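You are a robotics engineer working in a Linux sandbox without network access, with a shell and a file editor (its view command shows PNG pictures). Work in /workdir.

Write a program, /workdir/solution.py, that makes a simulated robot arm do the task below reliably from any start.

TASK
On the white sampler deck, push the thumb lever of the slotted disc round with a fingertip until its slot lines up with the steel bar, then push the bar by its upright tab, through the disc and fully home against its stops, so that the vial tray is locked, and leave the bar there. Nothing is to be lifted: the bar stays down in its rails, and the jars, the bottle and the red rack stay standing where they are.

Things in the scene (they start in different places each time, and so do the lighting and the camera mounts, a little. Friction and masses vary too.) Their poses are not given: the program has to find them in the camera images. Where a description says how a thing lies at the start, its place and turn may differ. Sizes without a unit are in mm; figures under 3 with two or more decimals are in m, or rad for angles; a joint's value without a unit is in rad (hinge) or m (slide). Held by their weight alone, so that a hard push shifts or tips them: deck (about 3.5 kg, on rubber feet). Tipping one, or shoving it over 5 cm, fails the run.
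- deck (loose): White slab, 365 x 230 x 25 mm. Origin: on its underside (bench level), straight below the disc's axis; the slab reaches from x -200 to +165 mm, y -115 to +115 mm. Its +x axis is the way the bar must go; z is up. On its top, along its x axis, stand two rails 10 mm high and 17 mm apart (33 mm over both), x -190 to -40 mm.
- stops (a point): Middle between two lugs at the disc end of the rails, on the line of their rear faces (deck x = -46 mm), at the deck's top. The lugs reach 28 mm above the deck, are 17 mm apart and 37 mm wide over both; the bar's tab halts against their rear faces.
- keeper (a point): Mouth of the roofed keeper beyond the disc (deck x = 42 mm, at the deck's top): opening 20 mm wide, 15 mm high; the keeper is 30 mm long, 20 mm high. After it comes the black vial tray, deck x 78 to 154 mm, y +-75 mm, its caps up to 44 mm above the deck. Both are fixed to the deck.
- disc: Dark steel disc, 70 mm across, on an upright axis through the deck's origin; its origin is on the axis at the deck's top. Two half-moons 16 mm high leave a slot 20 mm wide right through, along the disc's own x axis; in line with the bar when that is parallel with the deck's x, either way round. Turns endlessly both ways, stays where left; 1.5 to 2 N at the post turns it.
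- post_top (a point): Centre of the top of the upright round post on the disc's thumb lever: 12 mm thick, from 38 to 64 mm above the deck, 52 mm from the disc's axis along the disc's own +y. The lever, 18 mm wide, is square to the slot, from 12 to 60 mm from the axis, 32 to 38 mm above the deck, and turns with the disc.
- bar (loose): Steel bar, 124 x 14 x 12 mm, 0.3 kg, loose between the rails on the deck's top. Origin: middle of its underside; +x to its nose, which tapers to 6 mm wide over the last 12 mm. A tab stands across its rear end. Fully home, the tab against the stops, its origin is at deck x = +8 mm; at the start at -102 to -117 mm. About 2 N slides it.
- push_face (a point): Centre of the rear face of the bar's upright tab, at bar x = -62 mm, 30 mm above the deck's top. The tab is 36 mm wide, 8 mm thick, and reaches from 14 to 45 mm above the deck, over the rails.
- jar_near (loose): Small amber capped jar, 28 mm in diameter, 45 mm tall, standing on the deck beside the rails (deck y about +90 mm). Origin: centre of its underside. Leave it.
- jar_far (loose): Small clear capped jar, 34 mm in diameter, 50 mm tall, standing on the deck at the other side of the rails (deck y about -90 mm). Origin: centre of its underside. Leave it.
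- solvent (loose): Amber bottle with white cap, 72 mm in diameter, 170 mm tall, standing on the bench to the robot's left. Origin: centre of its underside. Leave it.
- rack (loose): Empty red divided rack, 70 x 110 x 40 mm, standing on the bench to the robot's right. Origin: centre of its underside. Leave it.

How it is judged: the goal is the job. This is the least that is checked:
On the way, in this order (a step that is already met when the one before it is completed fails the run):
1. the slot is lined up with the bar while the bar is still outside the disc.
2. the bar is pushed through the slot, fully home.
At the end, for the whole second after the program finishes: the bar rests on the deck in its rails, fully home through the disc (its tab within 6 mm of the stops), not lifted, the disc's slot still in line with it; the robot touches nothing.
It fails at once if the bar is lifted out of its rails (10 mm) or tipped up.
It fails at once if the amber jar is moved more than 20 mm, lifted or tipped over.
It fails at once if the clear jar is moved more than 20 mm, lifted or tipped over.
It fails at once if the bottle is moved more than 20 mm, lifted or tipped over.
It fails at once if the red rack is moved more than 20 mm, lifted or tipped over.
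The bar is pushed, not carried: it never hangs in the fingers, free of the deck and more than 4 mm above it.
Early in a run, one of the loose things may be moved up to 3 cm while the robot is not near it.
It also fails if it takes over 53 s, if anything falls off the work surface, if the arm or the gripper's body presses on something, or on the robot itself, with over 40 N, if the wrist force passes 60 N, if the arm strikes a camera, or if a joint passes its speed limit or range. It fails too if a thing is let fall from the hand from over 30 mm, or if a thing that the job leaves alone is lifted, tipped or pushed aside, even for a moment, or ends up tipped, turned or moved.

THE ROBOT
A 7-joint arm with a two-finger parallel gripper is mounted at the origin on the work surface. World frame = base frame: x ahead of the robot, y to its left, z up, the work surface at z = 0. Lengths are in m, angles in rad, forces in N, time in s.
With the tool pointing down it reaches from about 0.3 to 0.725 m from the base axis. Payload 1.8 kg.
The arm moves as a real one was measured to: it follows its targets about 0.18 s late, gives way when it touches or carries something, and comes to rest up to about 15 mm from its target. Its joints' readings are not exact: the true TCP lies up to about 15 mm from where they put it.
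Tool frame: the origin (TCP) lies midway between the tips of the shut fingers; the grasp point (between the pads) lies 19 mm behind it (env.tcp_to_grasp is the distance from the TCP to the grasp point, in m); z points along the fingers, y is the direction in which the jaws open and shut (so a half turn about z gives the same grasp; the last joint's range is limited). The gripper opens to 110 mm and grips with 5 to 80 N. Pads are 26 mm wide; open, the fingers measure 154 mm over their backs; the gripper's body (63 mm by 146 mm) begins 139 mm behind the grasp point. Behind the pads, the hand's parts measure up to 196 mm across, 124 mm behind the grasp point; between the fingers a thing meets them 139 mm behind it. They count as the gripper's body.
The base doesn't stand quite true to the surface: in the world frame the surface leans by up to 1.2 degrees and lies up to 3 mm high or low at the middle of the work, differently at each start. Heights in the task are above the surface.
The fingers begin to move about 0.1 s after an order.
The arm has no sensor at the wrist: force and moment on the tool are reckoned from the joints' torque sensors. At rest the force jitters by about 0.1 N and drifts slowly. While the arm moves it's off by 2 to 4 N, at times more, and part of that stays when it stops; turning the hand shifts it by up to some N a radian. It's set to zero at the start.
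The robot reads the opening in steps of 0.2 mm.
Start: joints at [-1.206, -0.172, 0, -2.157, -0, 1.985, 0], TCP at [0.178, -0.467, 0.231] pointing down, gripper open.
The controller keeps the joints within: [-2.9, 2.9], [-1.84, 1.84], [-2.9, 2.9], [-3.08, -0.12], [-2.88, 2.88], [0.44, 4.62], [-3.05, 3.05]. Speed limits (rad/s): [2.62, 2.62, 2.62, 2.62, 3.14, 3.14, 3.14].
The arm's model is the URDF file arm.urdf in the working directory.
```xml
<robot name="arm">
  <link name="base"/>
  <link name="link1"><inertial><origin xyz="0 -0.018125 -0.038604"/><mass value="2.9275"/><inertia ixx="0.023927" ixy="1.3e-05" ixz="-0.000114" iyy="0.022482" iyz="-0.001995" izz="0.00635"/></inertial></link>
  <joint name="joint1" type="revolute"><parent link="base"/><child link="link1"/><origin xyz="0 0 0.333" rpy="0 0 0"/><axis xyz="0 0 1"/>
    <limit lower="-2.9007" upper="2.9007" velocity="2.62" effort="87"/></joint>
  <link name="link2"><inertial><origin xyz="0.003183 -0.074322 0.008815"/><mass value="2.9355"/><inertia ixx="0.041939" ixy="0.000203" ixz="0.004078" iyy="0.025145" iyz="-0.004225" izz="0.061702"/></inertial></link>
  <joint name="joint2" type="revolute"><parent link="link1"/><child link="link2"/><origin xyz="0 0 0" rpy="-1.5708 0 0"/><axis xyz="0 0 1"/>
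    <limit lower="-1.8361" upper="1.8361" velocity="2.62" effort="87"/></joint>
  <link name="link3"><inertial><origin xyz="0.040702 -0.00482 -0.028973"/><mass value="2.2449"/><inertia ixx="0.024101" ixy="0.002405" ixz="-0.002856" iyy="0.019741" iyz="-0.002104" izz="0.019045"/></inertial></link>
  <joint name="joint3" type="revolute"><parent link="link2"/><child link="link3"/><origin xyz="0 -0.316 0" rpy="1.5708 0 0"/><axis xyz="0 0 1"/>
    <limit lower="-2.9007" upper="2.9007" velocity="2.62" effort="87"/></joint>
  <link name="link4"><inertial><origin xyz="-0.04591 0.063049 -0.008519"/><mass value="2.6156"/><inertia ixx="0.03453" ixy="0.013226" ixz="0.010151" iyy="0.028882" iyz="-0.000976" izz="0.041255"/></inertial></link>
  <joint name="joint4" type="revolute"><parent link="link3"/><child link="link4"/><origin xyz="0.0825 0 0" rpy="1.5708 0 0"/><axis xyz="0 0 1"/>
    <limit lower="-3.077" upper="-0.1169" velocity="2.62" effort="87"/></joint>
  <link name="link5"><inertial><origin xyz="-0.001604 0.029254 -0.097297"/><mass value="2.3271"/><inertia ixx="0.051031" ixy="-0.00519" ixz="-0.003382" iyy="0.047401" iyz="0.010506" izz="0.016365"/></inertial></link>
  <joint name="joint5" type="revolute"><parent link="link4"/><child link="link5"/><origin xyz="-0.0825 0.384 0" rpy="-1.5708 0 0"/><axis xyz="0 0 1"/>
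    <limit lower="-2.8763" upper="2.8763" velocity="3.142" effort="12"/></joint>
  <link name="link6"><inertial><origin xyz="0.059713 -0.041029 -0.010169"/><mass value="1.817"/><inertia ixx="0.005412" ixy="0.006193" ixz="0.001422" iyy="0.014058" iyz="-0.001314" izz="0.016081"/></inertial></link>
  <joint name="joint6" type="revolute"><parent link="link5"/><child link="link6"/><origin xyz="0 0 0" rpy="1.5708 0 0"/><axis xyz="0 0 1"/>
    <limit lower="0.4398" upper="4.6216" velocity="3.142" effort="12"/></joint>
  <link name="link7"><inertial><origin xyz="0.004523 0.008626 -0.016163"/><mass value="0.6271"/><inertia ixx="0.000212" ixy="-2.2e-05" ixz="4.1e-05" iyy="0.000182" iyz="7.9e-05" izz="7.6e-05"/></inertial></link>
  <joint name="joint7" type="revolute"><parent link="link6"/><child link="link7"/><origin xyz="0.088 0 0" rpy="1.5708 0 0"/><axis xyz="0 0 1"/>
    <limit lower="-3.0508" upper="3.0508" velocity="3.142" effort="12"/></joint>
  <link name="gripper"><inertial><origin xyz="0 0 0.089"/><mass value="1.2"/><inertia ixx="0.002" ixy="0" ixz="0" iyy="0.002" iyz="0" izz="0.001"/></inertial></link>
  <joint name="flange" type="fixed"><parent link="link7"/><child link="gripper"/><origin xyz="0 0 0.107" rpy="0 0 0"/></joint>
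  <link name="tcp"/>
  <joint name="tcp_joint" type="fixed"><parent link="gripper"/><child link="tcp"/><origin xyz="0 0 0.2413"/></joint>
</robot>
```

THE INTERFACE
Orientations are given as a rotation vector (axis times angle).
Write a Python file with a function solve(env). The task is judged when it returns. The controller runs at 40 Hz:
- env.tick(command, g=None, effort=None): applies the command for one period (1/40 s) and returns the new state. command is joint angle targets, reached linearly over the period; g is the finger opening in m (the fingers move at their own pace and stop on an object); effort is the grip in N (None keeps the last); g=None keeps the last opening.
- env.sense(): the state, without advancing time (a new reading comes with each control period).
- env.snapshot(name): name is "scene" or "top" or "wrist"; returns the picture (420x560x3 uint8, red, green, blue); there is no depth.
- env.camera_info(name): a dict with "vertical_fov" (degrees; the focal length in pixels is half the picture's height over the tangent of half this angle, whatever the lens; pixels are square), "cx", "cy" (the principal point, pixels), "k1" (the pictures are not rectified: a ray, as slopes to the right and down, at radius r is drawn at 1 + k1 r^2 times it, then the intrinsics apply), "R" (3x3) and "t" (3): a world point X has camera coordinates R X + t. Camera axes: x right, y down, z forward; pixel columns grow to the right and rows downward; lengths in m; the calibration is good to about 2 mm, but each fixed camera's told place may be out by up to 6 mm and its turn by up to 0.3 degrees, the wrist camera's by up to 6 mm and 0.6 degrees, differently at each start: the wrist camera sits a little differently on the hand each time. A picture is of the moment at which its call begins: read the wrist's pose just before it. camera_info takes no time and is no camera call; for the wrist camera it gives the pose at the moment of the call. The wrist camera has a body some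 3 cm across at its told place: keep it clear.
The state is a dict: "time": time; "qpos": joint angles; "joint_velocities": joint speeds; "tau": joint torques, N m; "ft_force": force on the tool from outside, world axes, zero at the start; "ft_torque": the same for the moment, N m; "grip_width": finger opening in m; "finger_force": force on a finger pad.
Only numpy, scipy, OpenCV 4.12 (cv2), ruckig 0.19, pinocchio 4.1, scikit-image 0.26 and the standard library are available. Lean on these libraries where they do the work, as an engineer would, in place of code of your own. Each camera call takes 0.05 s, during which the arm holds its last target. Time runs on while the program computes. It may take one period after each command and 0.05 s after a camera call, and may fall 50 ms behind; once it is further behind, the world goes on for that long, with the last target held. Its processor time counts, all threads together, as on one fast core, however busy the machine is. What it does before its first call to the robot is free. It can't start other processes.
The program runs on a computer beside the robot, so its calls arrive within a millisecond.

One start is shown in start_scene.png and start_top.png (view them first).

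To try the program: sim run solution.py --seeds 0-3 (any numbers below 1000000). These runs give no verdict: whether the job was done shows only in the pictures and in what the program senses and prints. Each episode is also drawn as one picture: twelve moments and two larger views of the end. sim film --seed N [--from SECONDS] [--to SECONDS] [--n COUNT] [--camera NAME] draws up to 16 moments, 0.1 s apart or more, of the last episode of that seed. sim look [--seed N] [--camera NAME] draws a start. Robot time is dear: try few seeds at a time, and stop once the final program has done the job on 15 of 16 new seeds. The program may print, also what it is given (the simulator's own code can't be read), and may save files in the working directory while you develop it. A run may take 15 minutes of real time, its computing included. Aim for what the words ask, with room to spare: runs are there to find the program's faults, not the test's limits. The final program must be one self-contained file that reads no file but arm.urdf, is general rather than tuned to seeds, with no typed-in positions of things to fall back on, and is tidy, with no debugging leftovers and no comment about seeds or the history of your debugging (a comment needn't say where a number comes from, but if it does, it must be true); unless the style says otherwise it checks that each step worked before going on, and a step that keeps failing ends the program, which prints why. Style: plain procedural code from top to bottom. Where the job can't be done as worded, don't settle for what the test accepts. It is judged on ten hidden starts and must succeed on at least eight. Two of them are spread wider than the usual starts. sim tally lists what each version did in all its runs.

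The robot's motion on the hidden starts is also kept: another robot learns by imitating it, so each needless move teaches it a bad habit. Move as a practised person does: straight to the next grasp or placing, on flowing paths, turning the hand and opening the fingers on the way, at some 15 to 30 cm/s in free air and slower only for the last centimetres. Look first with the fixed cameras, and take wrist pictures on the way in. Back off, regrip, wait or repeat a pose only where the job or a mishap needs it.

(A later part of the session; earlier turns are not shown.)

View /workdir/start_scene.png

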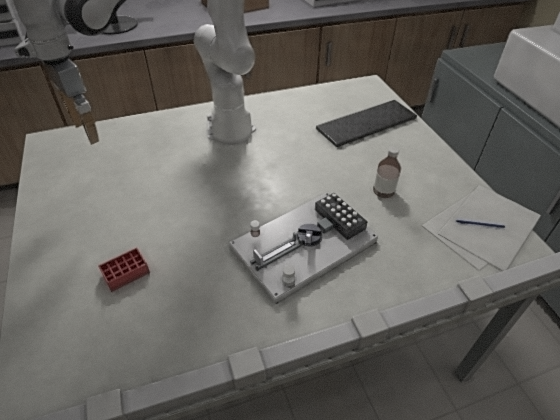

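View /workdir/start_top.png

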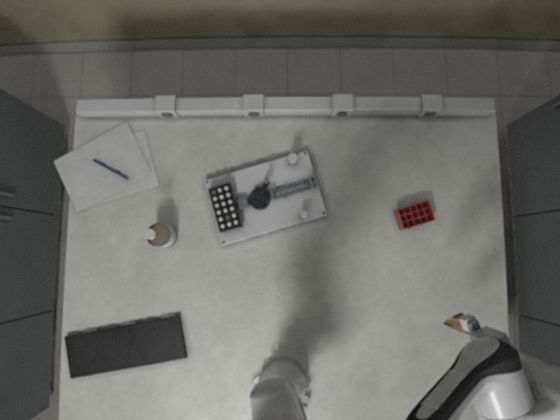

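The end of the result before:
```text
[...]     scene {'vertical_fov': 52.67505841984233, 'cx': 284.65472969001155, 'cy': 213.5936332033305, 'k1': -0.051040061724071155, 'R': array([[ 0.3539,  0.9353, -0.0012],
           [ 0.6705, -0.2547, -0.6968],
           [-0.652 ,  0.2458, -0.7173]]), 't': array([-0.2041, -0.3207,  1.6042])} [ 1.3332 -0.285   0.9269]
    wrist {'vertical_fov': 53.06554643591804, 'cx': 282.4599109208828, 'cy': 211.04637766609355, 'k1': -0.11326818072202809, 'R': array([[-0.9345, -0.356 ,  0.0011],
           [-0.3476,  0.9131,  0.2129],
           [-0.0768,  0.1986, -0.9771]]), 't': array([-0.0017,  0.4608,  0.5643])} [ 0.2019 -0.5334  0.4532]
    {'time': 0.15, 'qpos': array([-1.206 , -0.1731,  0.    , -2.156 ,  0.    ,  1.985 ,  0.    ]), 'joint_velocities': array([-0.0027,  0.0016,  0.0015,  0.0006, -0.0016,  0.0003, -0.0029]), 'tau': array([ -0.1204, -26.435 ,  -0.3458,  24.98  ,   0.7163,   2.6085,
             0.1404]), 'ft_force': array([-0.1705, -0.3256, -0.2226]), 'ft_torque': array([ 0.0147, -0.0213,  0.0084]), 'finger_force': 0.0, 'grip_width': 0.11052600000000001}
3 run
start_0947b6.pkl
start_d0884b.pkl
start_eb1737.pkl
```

```bash
cd /workdir; cat > lib0.py <<'E'
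import numpy as np, cv2, pinocchio as pin
from scipy.spatial.transform import Rotation as Rot
def project(cam,X):
    P=np.asarray(X)@cam['R'].T+cam['t']; u=P[...,:2]/P[...,2:]
    f=210/np.tan(np.radians(cam['vertical_fov'])/2)
    return u*(1+cam['k1']*(u**2).sum(-1,keepdims=True))*f+[cam['cx'],cam['cy']]
def rect(cam,img,x0,y0,nx,ny,s,z):
    X,Y=np.meshgrid(x0+s*np.arange(nx),y0+s*np.arange(ny))
    p=project(cam,np.dstack([X,Y,0*X+z])).astype(np.float32)
    return cv2.remap(img,p[...,0],p[...,1],cv2.INTER_LINEAR,borderMode=cv2.BORDER_REPLICATE)
def coarse(cam,img):
    s=.004
    g=rect(cam,cv2.cvtColor(img,cv2.COLOR_RGB2GRAY),.1,-.5,210,250,s,.055).astype(np.float32)
    g=cv2.morphologyEx(g,cv2.MORPH_OPEN,np.ones((5,5)))
    X,Y=np.meshgrid(s*np.arange(-45,46),s*np.arange(-45,46)); best=[]
    for a in np.radians(np.arange(0,360,3)):
        x=X*np.cos(a)+Y*np.sin(a); y=-X*np.sin(a)+Y*np.cos(a)
        m=(x>-.18)&(x<.165)&(abs(y)<.115)
        t=np.ones_like(x); t[(abs(y)<.016)]=.5; t[(x>.078)&(x<.154)&(abs(y)<.075)]=0; t[np.hypot(x,y)<.035]=0
        t=np.where(m,t-t[m].mean(),0).astype(np.float32)
        r=cv2.matchTemplate(g,t,cv2.TM_CCOEFF_NORMED); _,v,_,l=cv2.minMaxLoc(r)
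        best.append((v,.1+s*(l[0]+45),-.5+s*(l[1]+45),a))
    return max(best)
M=pin.buildModelFromUrdf('/workdir/arm.urdf'); D=M.createData(); F=M.getFrameId('tcp')
def fk(q):
    pin.framesForwardKinematics(M,D,q); T=D.oMf[F]; return T.translation.copy(),T.rotation.copy()
def down(a): return np.array([[np.cos(a),np.sin(a),0],[np.sin(a),-np.cos(a),0],[0,0,-1]])
def ik(q,p,R):
    q=q.copy()
    for _ in range(4):
        p0,R0=fk(q); e=np.r_[p-p0,pin.log3(R@R0.T)]
        J=pin.computeFrameJacobian(M,D,q,F,pin.LOCAL_WORLD_ALIGNED); Ji=np.linalg.pinv(J)
        n=np.zeros(7); n[2]=-.1*q[2]
        q+=Ji@e+n-Ji@J@n
    return q
E
cat lib0.py > probe1.py; cat >> probe1.py <<'E'
import pickle,hashlib
def solve(env):
    shots=[];log=[]
    def snap(n):
        shots.append((n,env.sense(),env.camera_info(n),env.snapshot(n)))
    snap('top');snap('wrist')
    v,x,y,a=coarse(*shots[0][2:]); print(v,x,y,a)
    q=env.sense()['qpos']; p,R=fk(q); cur=np.r_[p,np.arctan2(R[1,0],R[0,0])]
    def W(dx,dy,dz,da=0): return np.array([x+dx*np.cos(a)-dy*np.sin(a),y+dx*np.sin(a)+dy*np.cos(a),.025+dz,a-np.pi/2+da])
    for goal,T in [(W(-.08,0.02,.2),2.5),(W(-.03,0.04,.15),.8),(W(-.03,0.05,.095),.8),(W(-.05,-0.03,.095,-.8),1.2),(W(-.15,0,.095),1.2)]:
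        n=int(T*40)
        for i in range(1,n+25):
            u=min(1,i/n); u=u**3*(10-15*u+6*u*u); c=cur+(goal-cur)*u
            q=ik(q,c[:3],down(c[3])); s=env.tick(q,0.0,20); log.append((c,q,s))
        cur=goal; snap('wrist'); print((fk(s['qpos'])[0]-goal[:3]).round(4),(s['qpos']-q).round(4),s['ft_force'].round(1))
    snap('scene')
    h=hashlib.md5(shots[0][3].tobytes()).hexdigest()[:6];print(h)
    pickle.dump((shots,log),open(f'/workdir/d/p1_{h}.pkl','wb'))
E
python -c "
from lib0 import *
import pickle,glob,time
for f in glob.glob('d/start*'):
    t=time.time();print(f,coarse(*pickle.load(open(f,'rb'))['top']),time.time()-t)
" && sim run probe1.py --seeds 0-1; python -c "
import pickle,glob,cv2,numpy as np
for k,f in enumerate(sorted(glob.glob('d/p1*'))):
    s,_=pickle.load(open(f,'rb')); im=[a[3][...,::-1] for a in s[1:]]
    cv2.imwrite(f'm{k}.png',np.vstack([np.hstack(im[1:4]),np.hstack(im[4:7])]))"
```

View /workdir/m0.png

View /workdir/m1.png

```text
d/start_eb1737.pkl (0.7199537754058838, 0.45199999999999996, -0.10399999999999998, np.float64(1.2566370614359172)) 0.05813312530517578
d/start_0947b6.pkl (0.7880635857582092, 0.604, 0.03200000000000003, np.float64(1.1519173063162575)) 0.05605268478393555
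d/start_d0884b.pkl (0.7112464308738708, 0.472, 0.19600000000000006, np.float64(1.9373154697137058)) 0.05615735054016113
seed 0: ran (11.2 s)
  peaks (forces smoothed over 0.04 s; joint_speed as a share of its limit): {'wrist_N': 1.23, 'joint_speed': 0.44}
  printed:
    0.7880635857582092 0.604 0.03200000000000003 1.1519173063162575
    [-0.0018  0.0017 -0.0004] [-0.0188 -0.0208  0.0159 -0.0296  0.0117  0.0243 -0.016 ] [-3.7 -0.7 -1.4]
    [0.0006 0.0018 0.002 ] [-0.0151  0.0066  0.0126  0.015   0.0117 -0.0153 -0.0198] [-4.7 -0.3 -1.3]
    [0.0009 0.0011 0.002 ] [-0.0159  0.0059  0.0126  0.0149  0.0117 -0.016  -0.0223] [-4.7 -0.1 -0.9]
    [-0.0033  0.0013  0.0011] [ 0.0154 -0.022  -0.0171 -0.0315  0.0117  0.0219 -0.0215] [ 1.1  1.7 -1.7]
    [0.0055 0.0026 0.0001] [ 0.0151  0.0215 -0.0124  0.0312  0.0105 -0.0193  0.0248] [-4.1 -1.6 -0.9]
    0947b6
seed 1: ran (11.2 s)
  peaks (forces smoothed over 0.04 s; joint_speed as a share of its limit): {'wrist_N': 1.34, 'joint_speed': 0.46}
  printed:
    0.7112464308738708 0.472 0.19600000000000006 1.9373154697137058
    [-0.004   0.0028 -0.0005] [-0.0181 -0.0182  0.0173 -0.0225  0.0166  0.013   0.0212] [-0.3  6.6 -0.4]
    [0.0019 0.0017 0.0017] [-0.0199  0.0137  0.0145  0.0209  0.0165 -0.0161 -0.0239] [ 0.2  5.3 -1.3]
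    [0.0007 0.001  0.0028] [-0.0192  0.0037  0.0144  0.0136  0.0165 -0.0159 -0.0231] [-0.5  5.6  1. ]
    [-0.0032  0.0034  0.0006] [ 0.0037 -0.0189 -0.0023 -0.0265  0.0165  0.0223 -0.0223] [1.9 2.9 1. ]
    [0.009  0.0045 0.0001] [ 0.0165  0.0182 -0.0137  0.0208  0.0102  0.0068  0.0246] [1.2 6.7 1.1]
    d0884b
seed 0 drawn, picture: /workdir/pics/film_5_0.png
seed 1 drawn, picture: /workdir/pics/film_5_1.png
2 run
```

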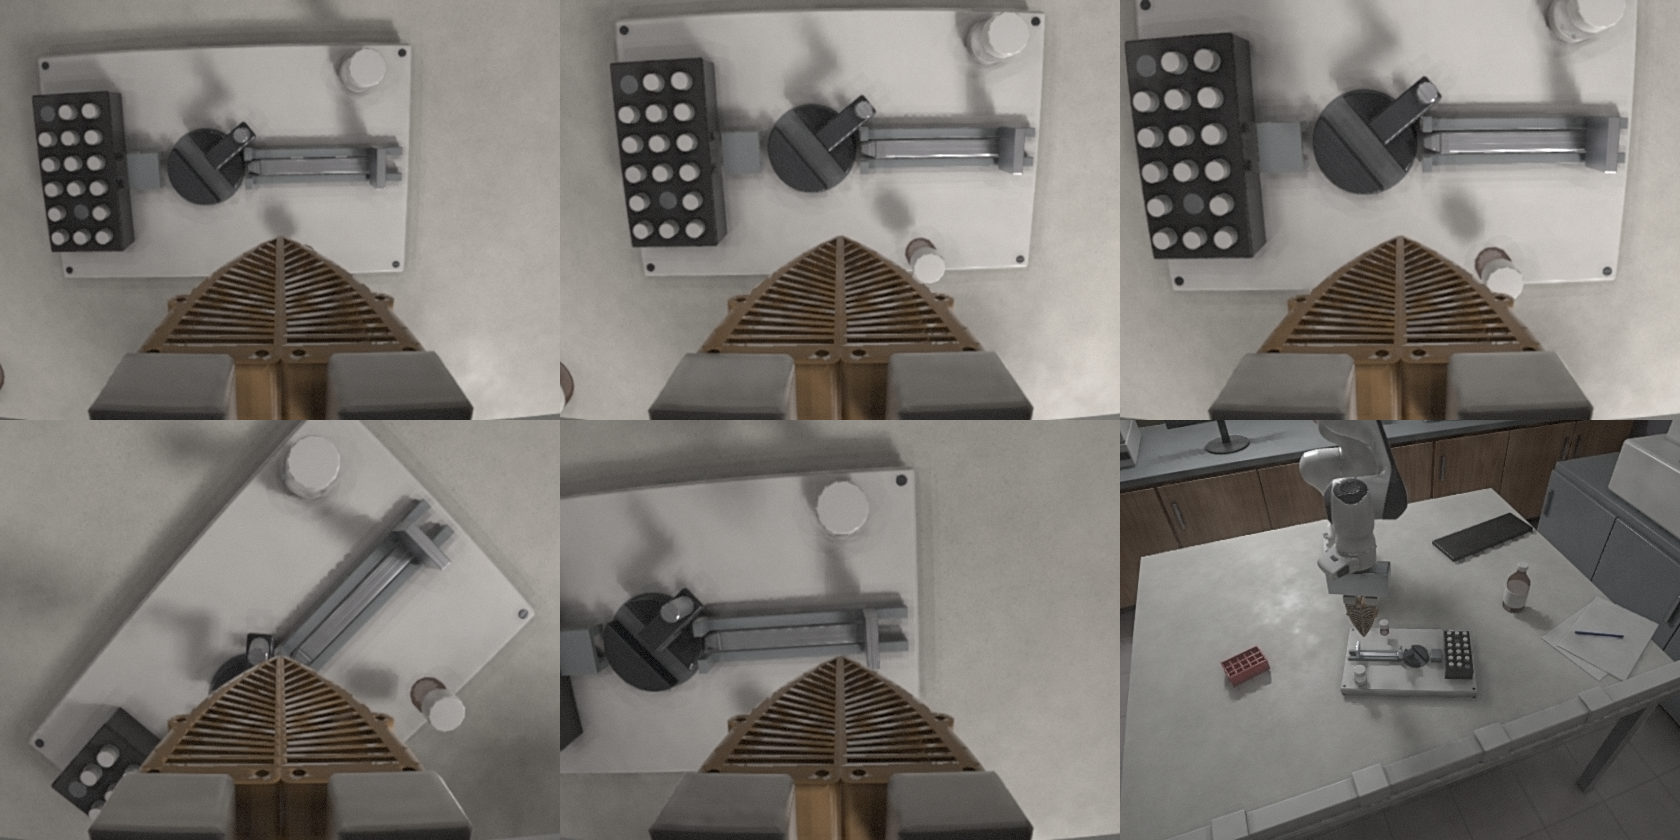

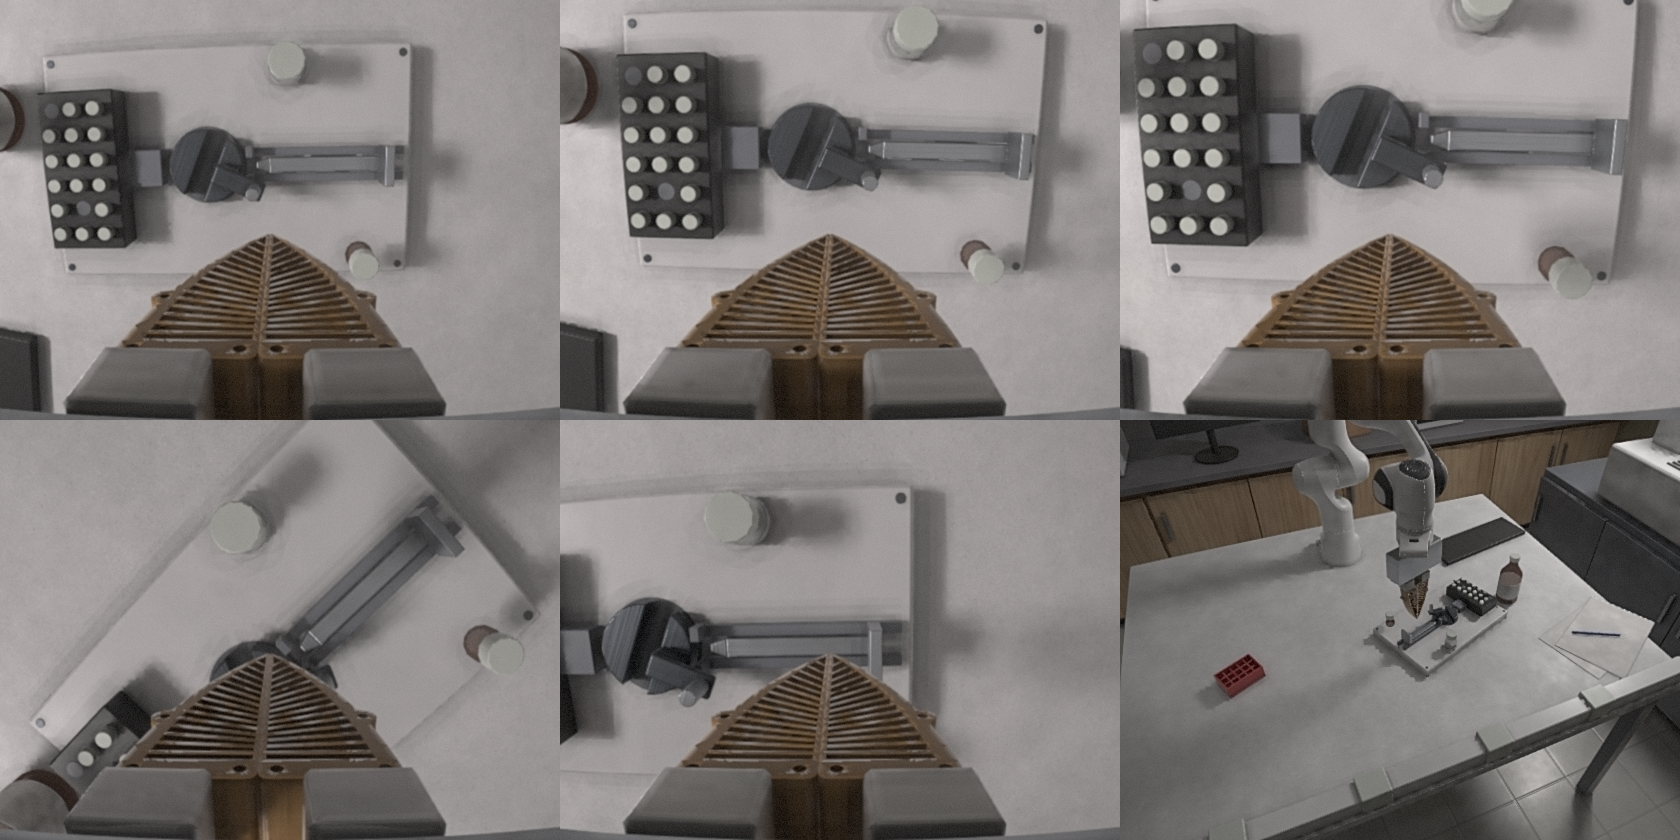

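```bash
cd /workdir; cat > a.py <<'E'
from lib0 import *
import pickle,glob
np.set_printoptions(precision=1,suppress=True,linewidth=200)
rows=[]
for k,f in enumerate(sorted(glob.glob('d/p1*'))):
    s,log=pickle.load(open(f,'rb'))
    rows.append(cv2.resize(s[4][3][60:280,130:530,::-1],None,fx=4,fy=4,interpolation=cv2.INTER_CUBIC))
    for n,st,c,im in s[1:4]:
        p,R=fk(st['qpos']); print((R.T@(-c['R'].T@c['t']-p))*1000,np.degrees(Rot.from_matrix(R.T@c['R'].T).as_euler('ZXY')),project(c,p),project(c,p+R[:,0]*.013))
    if k==0:
        for c,q,st in log[:300:4]:
            print(round(st['time'],2),(c[:3])*1000,(fk(st['qpos'])[0]-c[:3])*1000,(st['qpos']-q)*1000,st['joint_velocities']*100,st['ft_force'])
cv2.imwrite('m.png',(255*(np.vstack(rows)/255.)**.7).astype(np.uint8))
E
python a.py
```

View /workdir/m.png

```text
[  70.3    1.7 -220.9] [ 90.1 -12.4   0.1] [279.  249.6] [278.9 226.7]
[  70.3    1.7 -220.9] [ 90.1 -12.4   0.1] [279.  249.6] [278.9 226.7]
[  70.3    1.7 -220.9] [ 90.1 -12.4   0.1] [279.  249.6] [278.9 226.7]
0.12 [ 178.6 -467.6  232.2] [ 0. -0.  0.] [-0.  -2.1 -0.  -2.8  0.   2.8 -0. ] [ 0.   0.   0.3 -0.3 -0.2 -0.  -0.1] [ 0.1 -0.2  0.1]
0.23 [ 179.  -467.1  232.2] [-0.4 -0.5  0. ] [-0.7 -1.2 -0.4 -1.7 -0.1  2.7 -0.2] [ 0.1  0.1  0.1 -0.2  0.1  0.   0.1] [ 0.  -0.2 -0. ]
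0.33 [ 180.9 -464.8  232.1] [-2.4 -2.8  0.1] [-4.2  3.  -2.1  2.9 -0.4  2.3 -1.1] [-0.2  0.1 -0.2  0.  -0.1  0.1 -0.1] [-0.1 -0.4  0.1]
0.42 [ 185.3 -459.8  232. ] [-6.4 -7.7  0.1] [-12.7  12.3  -4.5  12.9  -1.    1.5  -3.4] [ 0.4  0.4  1.5 -0.   0.1 -0.3 -0.1] [-0.5 -0.7  0. ]
0.53 [ 192.6 -451.3  231.9] [-11.5 -15.3   0.3] [-25.4  27.5  -6.9  29.3  -2.1   0.3  -7.5] [ 5.8 -0.1  2.7 -0.4  0.2 -0.3  0.1] [-1.7 -1.1 -1. ]
0.62 [ 203.2 -438.9  231.7] [-16.4 -25.1   0.6] [-40.5  47.3  -9.   50.7  -3.6  -1.  -14.1] [12.9 -3.3  4.4 -3.1  0.1  0.2 -0.2] [-1.2 -1.8 -0.5]
0.72 [ 217.3 -422.6  231.4] [-21.3 -34.9   0.8] [-57.7  66.2 -10.3  70.1  -5.7  -2.1 -24.2] [ 21.3 -10.6   6.5 -11.8  -0.1   0.1   0.1] [-1.2 -0.1 -1.5]
0.82 [ 234.8 -402.3  231.1] [-26.2 -43.7   0.9] [-76.6  80.1 -10.8  83.4  -8.6  -2.8 -36.1] [ 30.9 -18.6   8.1 -19.7  -0.2   0.2   6.3] [-1.6 -0.6  0.2]
0.93 [ 255.3 -378.5  230.7] [-30.6 -51.3   1.2] [-96.3  87.  -10.2  89.5 -12.   -3.  -45.7] [ 41.7 -24.2   9.8 -24.7  -0.    0.3  13.2] [-1.3 -1.1 -1.2]
1.02 [ 278.6 -351.5  230.3] [-34.2 -57.5   1.7] [-116.    85.9   -8.4   88.   -15.9   -2.8  -54. ] [ 52.8 -27.1  11.2 -26.9  -0.1  -0.   19.7] [-0.6 -0.3 -0.3]
1.12 [ 304.  -322.   229.8] [-37.  -62.1   2.3] [-134.8   76.4   -5.4   78.9  -18.7   -2.8  -61.6] [ 63.6 -26.5  11.6 -25.8   2.2   0.   25.4] [-1.9 -0.3 -0.4]
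1.23 [ 331.  -290.7  229.3] [-38.8 -64.7   2.9] [-151.4   59.    -1.1   62.8  -18.5   -3.6  -68.6] [ 73.9 -22.3  11.6 -21.4   3.9  -0.1  30. ] [-2.2 -2.  -0.9]
1.32 [ 358.8 -258.4  228.7] [-40.2 -65.4   3.3] [-164.2   35.1    4.4   41.2  -16.3   -5.4  -73.6] [ 82.6 -14.2   9.9 -13.8   3.2   0.   34.2] [-3.1 -0.9  0.2]
1.43 [ 386.9 -225.9  228.2] [-41.3 -64.4   3.6] [-171.9    7.5   10.8   16.4  -13.1   -8.1  -75.5] [88.7 -3.8  7.5 -3.7  1.6  0.  36.6] [-2.4  0.1 -0.5]
1.52 [ 414.4 -194.   227.7] [-42.7 -61.6   3.9] [-173.6  -23.2   17.6  -11.5   -9.6  -11.   -73.5] [91.6 -0.   4.4 -0.   0.4  0.3 37.4] [-2.3 -1.2  0.8]
1.62 [ 440.7 -163.5  227.2] [-45.9 -56.4   4.1] [-169.2  -60.9   24.2  -48.1   -5.7  -10.7  -67.9] [91.6  3.6  0.9  0.9 -0.   6.3 35.4] [-2.4  1.1 -0.6]
1.73 [ 465.1 -135.2  226.7] [-48.4 -50.1   3.8] [-159.9  -95.4   30.8  -85.3   -1.3   -4.   -59.3] [85.4 16.6  0.5 13.2 -0.1  7.6 31.5] [-3.9  1.  -1.9]
1.82 [ 487.  -109.7  226.3] [-48.1 -43.6   3.9] [-148.7 -117.3   38.6 -111.     2.9    3.8  -49.1] [76.9 30.7 -0.  28.5  0.1  5.3 26.2] [-3.   0.2 -0.2]
1.93 [506.1 -87.6 225.9] [-45.2 -36.6   4.1] [-135.  -124.9   45.1 -123.2    6.3   10.8  -38.7] [69.4 40.5 -3.9 39.1  0.1  2.7 20.4] [-2.8  0.6 -1.8]
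2.02 [521.9 -69.3 225.6] [-40.5 -29.4   3.8] [-117.6 -120.8   46.7 -124.1    8.7   16.1  -29.9] [60.7 44.8 -7.6 43.9 -0.2  0.1 14. ] [-3.3  1.5 -2.5]
2.12 [534.3 -54.9 225.4] [-34.5 -22.5   2.9] [ -99.  -108.4   45.1 -116.5   10.2   20.4  -23.5] [50.5 43.8 -9.1 43.4 -0.1  0.1  8.4] [-5.   0.3 -2.8]
2.23 [543.2 -44.5 225.2] [-27.6 -15.8   1.7] [ -80.7  -91.1   42.  -102.9   11.1   24.2  -19.3] [40.1 38.9 -9.4 38.9  0.2  0.1  5. ] [-6.  -0.3 -1.1]
2.33 [549.  -37.8 225.1] [-20.4  -9.5   0.4] [-63.7 -71.7  38.3 -85.7  11.5  27.  -17. ] [30.6 31.5 -8.5 32.1  0.2 -0.2  2.5] [-4.1 -0.8 -1.2]
2.42 [552.  -34.3 225. ] [-13.5  -3.9  -0.7] [-48.6 -52.8  34.4 -67.6  11.6  28.6 -16. ] [22.  23.2 -7.8 24.  -0.  -0.   0.7] [-4.8 -0.3 -0.7]
2.52 [553.1 -33.1 225. ] [-7.7  0.3 -1.4] [-36.4 -37.   30.4 -51.3  11.7  29.1 -15.9] [14.  14.6 -6.9 15.6 -0.1  0.2  0. ] [-4.  -0.8 -0.6]
2.62 [553.2 -32.9 225. ] [-3.8  2.6 -1.6] [-27.8 -26.4  26.3 -39.6  11.7  29.  -15.9] [ 8.   7.4 -5.5  8.5 -0.1 -0.7  0.3] [-3.7 -0.4 -1.1]
2.73 [553.2 -32.9 225. ] [-2.1  2.9 -1.5] [-23.1 -21.7  22.3 -33.6  11.7  27.7 -15.9] [ 3.9  2.5 -4.   3.7  0.2 -1.5  0. ] [-4.4 -0.8 -1.7]
2.83 [553.2 -32.9 225. ] [-1.8  2.3 -1. ] [-21.  -20.8  19.2 -31.3  11.7  26.2 -15.9] [ 1.5 -0.  -2.9  1.2  0.  -1.2 -0.1] [-4.7 -1.  -0.9]
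2.92 [553.2 -32.9 225. ] [-1.8  1.8 -0.6] [-20.1 -20.8  17.3 -30.1  11.7  25.  -15.9] [ 1.  -0.1 -1.6  0.7 -0.  -0.6 -0.1] [-4.1 -0.9 -1.3]
3.02 [553.2 -32.9 225. ] [-1.8  1.6 -0.4] [-19.5 -20.8  16.4 -29.6  11.7  24.4 -15.9] [ 0.5 -0.1 -0.4  0.  -0.  -0.2  0.3] [-3.9 -0.5 -1.3]
3.12 [553.2 -32.9 225. ] [-1.8  1.7 -0.4] [-19.1 -20.8  16.  -29.6  11.7  24.3 -16. ] [ 0.3  0.2 -0.1  0.1  0.2 -0.1  0.1] [-3.6 -0.5 -1.6]
3.27 [553.2 -32.9 225. ] [-1.8  1.8 -0.4] [-18.7 -20.8  15.9 -29.6  11.7  24.2 -16. ] [ 0.2 -0.  -0.2  0.1 -0.  -0.2 -0.2] [-3.7 -0.6 -1.1]
3.38 [553.3 -31.3 223.5] [-1.9  0.2  1.1] [-20.4 -21.6  14.8 -26.7  11.7  20.5 -18.8] [-0.  -0.2 -0.   0.  -0.  -0.1  0. ] [-3.8 -0.8 -1.1]
3.48 [553.5 -25.5 218. ] [-2.1 -5.2  6.5] [-27.2 -24.6  11.8 -16.3  11.7   7.  -29.5] [ 1.5  0.7 -0.   0.2  0.1  0.1  0.1] [-4.6 -0.6 -0.3]
3.58 [553.9 -15.3 208.6] [ -2.6 -13.2  14.8] [-37.9 -28.9   8.    0.5  11.8 -16.3 -45.5] [ 7.   4.1  0.   0.  -0.   0.   6.1] [-5.6 -0.7 -0.6]
3.67 [554.3  -2.9 197.1] [ -3.4 -19.7  22.5] [-46.8 -31.6   5.2  19.1  11.9 -43.9 -58. ] [14.2 10.1  0.  -0.  -0.1  3.1 14.1] [-5.8 -0.9 -0.2]
3.77 [554.8   8.7 186.3] [ -2.5 -21.4  26.3] [-49.1 -29.8   4.6  32.1  12.  -59.9 -61.9] [20.9 14.   0.2 -5.9 -0.1 17.2 19.8] [-4.7 -2.7  0.5]
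3.88 [555.1  16.9 178.7] [ -1.  -17.2  23.3] [-43.3 -23.    6.5  33.3  12.1 -56.8 -55.7] [ 22.9  15.7   0.2 -10.7   0.1  23.6  21.2] [-5.2 -0.6 -0.6]
3.98 [555.2  20.5 175.4] [-0.2 -8.9 15.2] [-31.7 -11.6   9.9  26.6  11.9 -41.7 -42.2] [19.1 14.2 -0.  -9.9 -0.  20.8 17.8] [-4.7  0.  -1.3]
4.08 [555.3  20.9 175. ] [ 0.  -0.7  6.6] [-20.2  -0.1  13.1  19.   11.8 -25.7 -28.5] [11.2  9.2 -0.1 -5.7 -0.1 12.1 10.6] [-5.   1.1 -1.3]
4.17 [555.3  20.9 175. ] [0.  3.1 2.4] [-14.8   5.9  14.7  15.5  11.7 -17.9 -21.5] [ 3.   2.7  0.  -1.3  0.1  3.6  3.7] [-4.4  0.8 -1.2]
4.28 [555.3  20.9 175. ] [0.2 3.4 1.9] [-14.6   6.6  15.1  15.   11.7 -16.4 -19.9] [ 0.2  0.2 -0.8 -0.4  0.   1.5  0. ] [-3.8  0.2 -0.4]
4.38 [555.3  20.9 175. ] [0.5 2.7 1.9] [-14.9   6.6  14.   15.   11.7 -15.6 -19.8] [ 0.1 -0.1 -1.6  0.   0.   0.2  0.2] [-4.6 -0.2 -2. ]
4.47 [555.3  20.9 175. ] [0.6 2.  1.9] [-15.    6.6  13.   15.   11.7 -15.4 -19.8] [ 0.  -0.3 -0.7 -0.1  0.1 -0.1 -0.1] [-4.5 -0.1 -1.8]
4.58 [555.3  20.9 175. ] [0.6 1.8 2. ] [-15.1   6.6  12.6  15.1  11.7 -15.3 -19.8] [-0.   0.1 -0.   0.  -0.1  0.1  0.1] [-4.5 -0.3 -1.3]
4.72 [555.3  20.9 175. ] [0.7 1.8 2. ] [-15.1   6.6  12.6  15.1  11.7 -15.3 -19.8] [ 0.1 -0.   0.2 -0.1 -0.3  0.2 -0.1] [-4.7 -0.3 -1.3]
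4.83 [555.   21.  173.4] [0.9 1.7 3.6] [-15.2   5.8  12.5  18.4  11.7 -19.5 -20.1] [ 0.1 -0.2 -0.2 -0.1 -0.1 -0.  -0.1] [-4.9 -0.3 -1.3]
4.92 [554.   21.4 167.3] [2.  1.2 9.6] [-15.9   2.7  12.3  30.6  11.7 -34.5 -21. ] [-0.1 -0.2 -0.1 -0.7 -0.   1.6 -0.1] [-4.7 -0.2 -1.3]
5.03 [552.3  22.2 156.9] [ 3.8  0.4 18.8] [-17.1  -3.4  12.   47.6  11.7 -56.  -22.5] [ 0.2  0.  -0.1 -7.7  0.  10.  -0.1] [-5.2 -0.5 -0.3]
5.12 [550.2  23.1 144.3] [ 5.1 -0.4 26.6] [-18.5 -11.3  11.8  58.7  11.7 -73.1 -24.2] [  0.8   1.8   0.1 -17.4  -0.1  20.8   0.6] [-4.9 -1.1  0.3]
5.22 [548.2  24.  132.4] [ 5.4 -0.8 29. ] [-19.1 -16.5  11.7  59.3  11.8 -78.2 -25.1] [  1.4   6.4   0.2 -22.9   0.2  29.2   1.2] [-4.5 -0.8  1.9]
5.33 [546.8  24.6 124. ] [ 4.5 -0.6 24.7] [-18.6 -15.1  11.9  50.2  11.8 -68.9 -24.9] [  1.9  10.5   0.2 -22.9   0.1  31.4   1.7] [-5.1  0.6 -2.9]
5.42 [546.2  24.9 120.4] [ 2.8  0.  15.7] [-17.5  -7.5  12.1  35.6  11.8 -49.1 -23.9] [  1.8  10.7   0.  -17.9   0.2  25.7   1.2] [-4.9 -1.9 -0.6]
5.53 [546.1  24.9 120. ] [1.1 0.7 6.6] [-16.4   1.3  12.4  22.4  11.7 -29.4 -22.9] [ 1.2  7.1 -0.2 -9.9 -0.1 15.1  0.7] [-4.3 -1.6 -1.3]
5.62 [546.1  24.9 120. ] [0.3 1.  2.3] [-15.8   5.6  12.5  16.1  11.7 -19.7 -22.4] [ 0.3  1.5 -0.  -3.1  0.1  4.9  0.3] [-5.3 -0.1 -1.7]
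5.72 [546.1  24.9 120. ] [0.4 1.1 1.8] [-15.8   5.9  12.6  14.9  11.7 -17.5 -22.3] [-0.  -0.   0.2 -0.   0.1  1.7 -0.2] [-4.5 -1.  -0.4]
5.83 [546.1  24.9 120. ] [0.8 1.1 1.9] [-15.8   5.9  12.6  14.9  11.7 -16.4 -22.3] [ 0.   0.1  0.1 -0.   0.   0.7 -0.3] [-5.  -0.2 -0.8]
5.92 [546.1  24.9 120. ] [0.9 1.1 1.9] [-15.8   5.9  12.6  14.9  11.7 -16.1 -22.3] [ 0.2  0.  -0.   0.1 -0.1  0.2 -0. ] [-4.6 -0.3 -0.8]
6.03 [546.1  24.9 120. ] [0.9 1.1 2. ] [-15.9   5.9  12.6  14.9  11.7 -16.  -22.3] [ 0.1  0.  -0.2  0.1 -0.1  0.3 -0.1] [-4.7 -0.2 -0.8]
6.17 [546.1  24.9 120. ] [0.9 1.1 2. ] [-15.9   5.9  12.6  14.9  11.7 -16.  -22.4] [-0.2  0.   0.2  0.3 -0.1 -0.2 -0. ] [-4.6 -0.2 -0.9]
6.28 [546.7  24.4 120. ] [0.3 1.6 2. ] [-15.4   4.3  13.1  12.8  11.6 -15.5 -28.9] [ 0.  -0.1 -0.1  0.1  0.1  0.   0.7] [-4.6 -0.2 -1. ]
6.38 [549.3  22.5 120. ] [-2.2  3.5  2. ] [-13.3  -2.5  14.8   3.9  11.5 -13.3 -52.6] [ 0.2  0.2 -0.5  0.1  0.1  0.4  8.2] [-3.9  0.2 -0.9]
6.47 [554.3  18.5 120. ] [-7.   6.9  2. ] [ -8.4 -16.1  16.4 -14.   11.1  -8.4 -91.1] [-0.1  0.1 -2.  -0.1 -0.   1.  25. ] [-4.8  0.7  0. ]
6.58 [561.8  12.7 120. ] [-13.8  10.6   2.2] [  -0.8  -36.4   15.9  -40.8   10.5   -0.2 -135.7] [-0.2 -0.1 -5.1  0.1  0.1  2.  47.3] [-4.7  1.3 -0.5]
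6.67 [571.1   5.4 120. ] [-21.2  13.9   2.7] [   9.   -59.6   12.2  -71.3    9.6    9.4 -176.6] [-0.2  5.4 -8.3  8.4  0.1 -0.3 70.3] [-5.9  2.3 -0.9]
6.78 [581.1  -2.5 120. ] [-25.7  16.3   3.7] [  17.3  -77.8    7.8  -95.     8.7   19.6 -205.4] [-5.2 14.3 -6.3 20.   0.3  0.2 89.2] [-5.9  1.3 -1. ]
6.88 [590.9 -10.1 120. ] [-26.3  16.7   4.5] [  21.3  -86.9    4.  -108.3    7.9   30.3 -216.9] [-9.2 22.3 -4.9 29.1  0.2  0.1 99.6] [-4.5  2.5 -0.4]
6.97 [599.4 -16.7 120. ] [-23.8  15.1   4.6] [  22.1  -86.4   -0.1 -110.7    7.5   39.9 -208.7] [-11.   26.9  -2.9  33.7   0.   -2.  100.2] [-3.8  2.  -0.1]
7.08 [605.7 -21.7 120. ] [-20.   12.1   3.8] [  20.6  -77.3   -4.1 -102.4    7.8   43.2 -181.9] [-11.1  27.3  -1.   34.3  -0.   -6.3  91.1] [-2.2  1.5  0.3]
7.17 [609.5 -24.6 120. ] [-15.3   8.4   2.6] [  17.9  -62.6   -7.8  -85.8    8.7   40.8 -141.1] [-9.2 23.7 -0.2 30.   0.  -7.3 73.6] [-1.2  1.2 -0.6]
7.28 [610.9 -25.8 120. ] [-10.4   4.8   1.6] [ 15.9 -46.1 -11.8 -65.4   9.9  35.6 -95.6] [-5.7 17.6  0.2 22.8  0.1 -6.4 50.5] [ 0.2  0.3 -1.2]
7.38 [611.1 -25.9 120. ] [-6.4  2.1  0.8] [ 14.6 -32.4 -14.9 -47.8  10.9  30.3 -58.8] [-2.8 10.5  0.1 13.4 -0.1 -4.5 28.1] [-1.  -0.  -0.5]
7.47 [611.1 -25.9 120. ] [-4.3  1.1  0.5] [ 14.5 -24.9 -16.4 -37.9  11.3  26.8 -39.2] [-0.6  4.6  0.1  6.4 -0.1 -2.8 13.6] [ 0.5 -0.6 -1.9]
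7.58 [611.1 -25.9 120. ] [-3.6  1.   0.5] [ 15.  -22.2 -17.  -33.8  11.5  24.5 -29.6] [-0.2  1.1  0.4  2.4  0.1 -1.9  6.6] [ 0.5  1.2 -1.2]
7.67 [611.1 -25.9 120. ] [-3.4  1.1  0.8] [ 15.2 -22.  -17.1 -32.4  11.6  23.  -25.1] [ 0.1 -0.   0.4  1.3  0.1 -1.1  3.3] [ 0.6  1.6 -1.4]
[  70.3    1.7 -220.9] [ 90.1 -12.4   0.1] [279.  249.6] [278.9 226.7]
[  70.3    1.7 -220.9] [ 90.1 -12.4   0.1] [279.  249.6] [278.9 226.7]
[  70.3    1.7 -220.9] [ 90.1 -12.4   0.1] [279.  249.6] [278.9 226.7]
```

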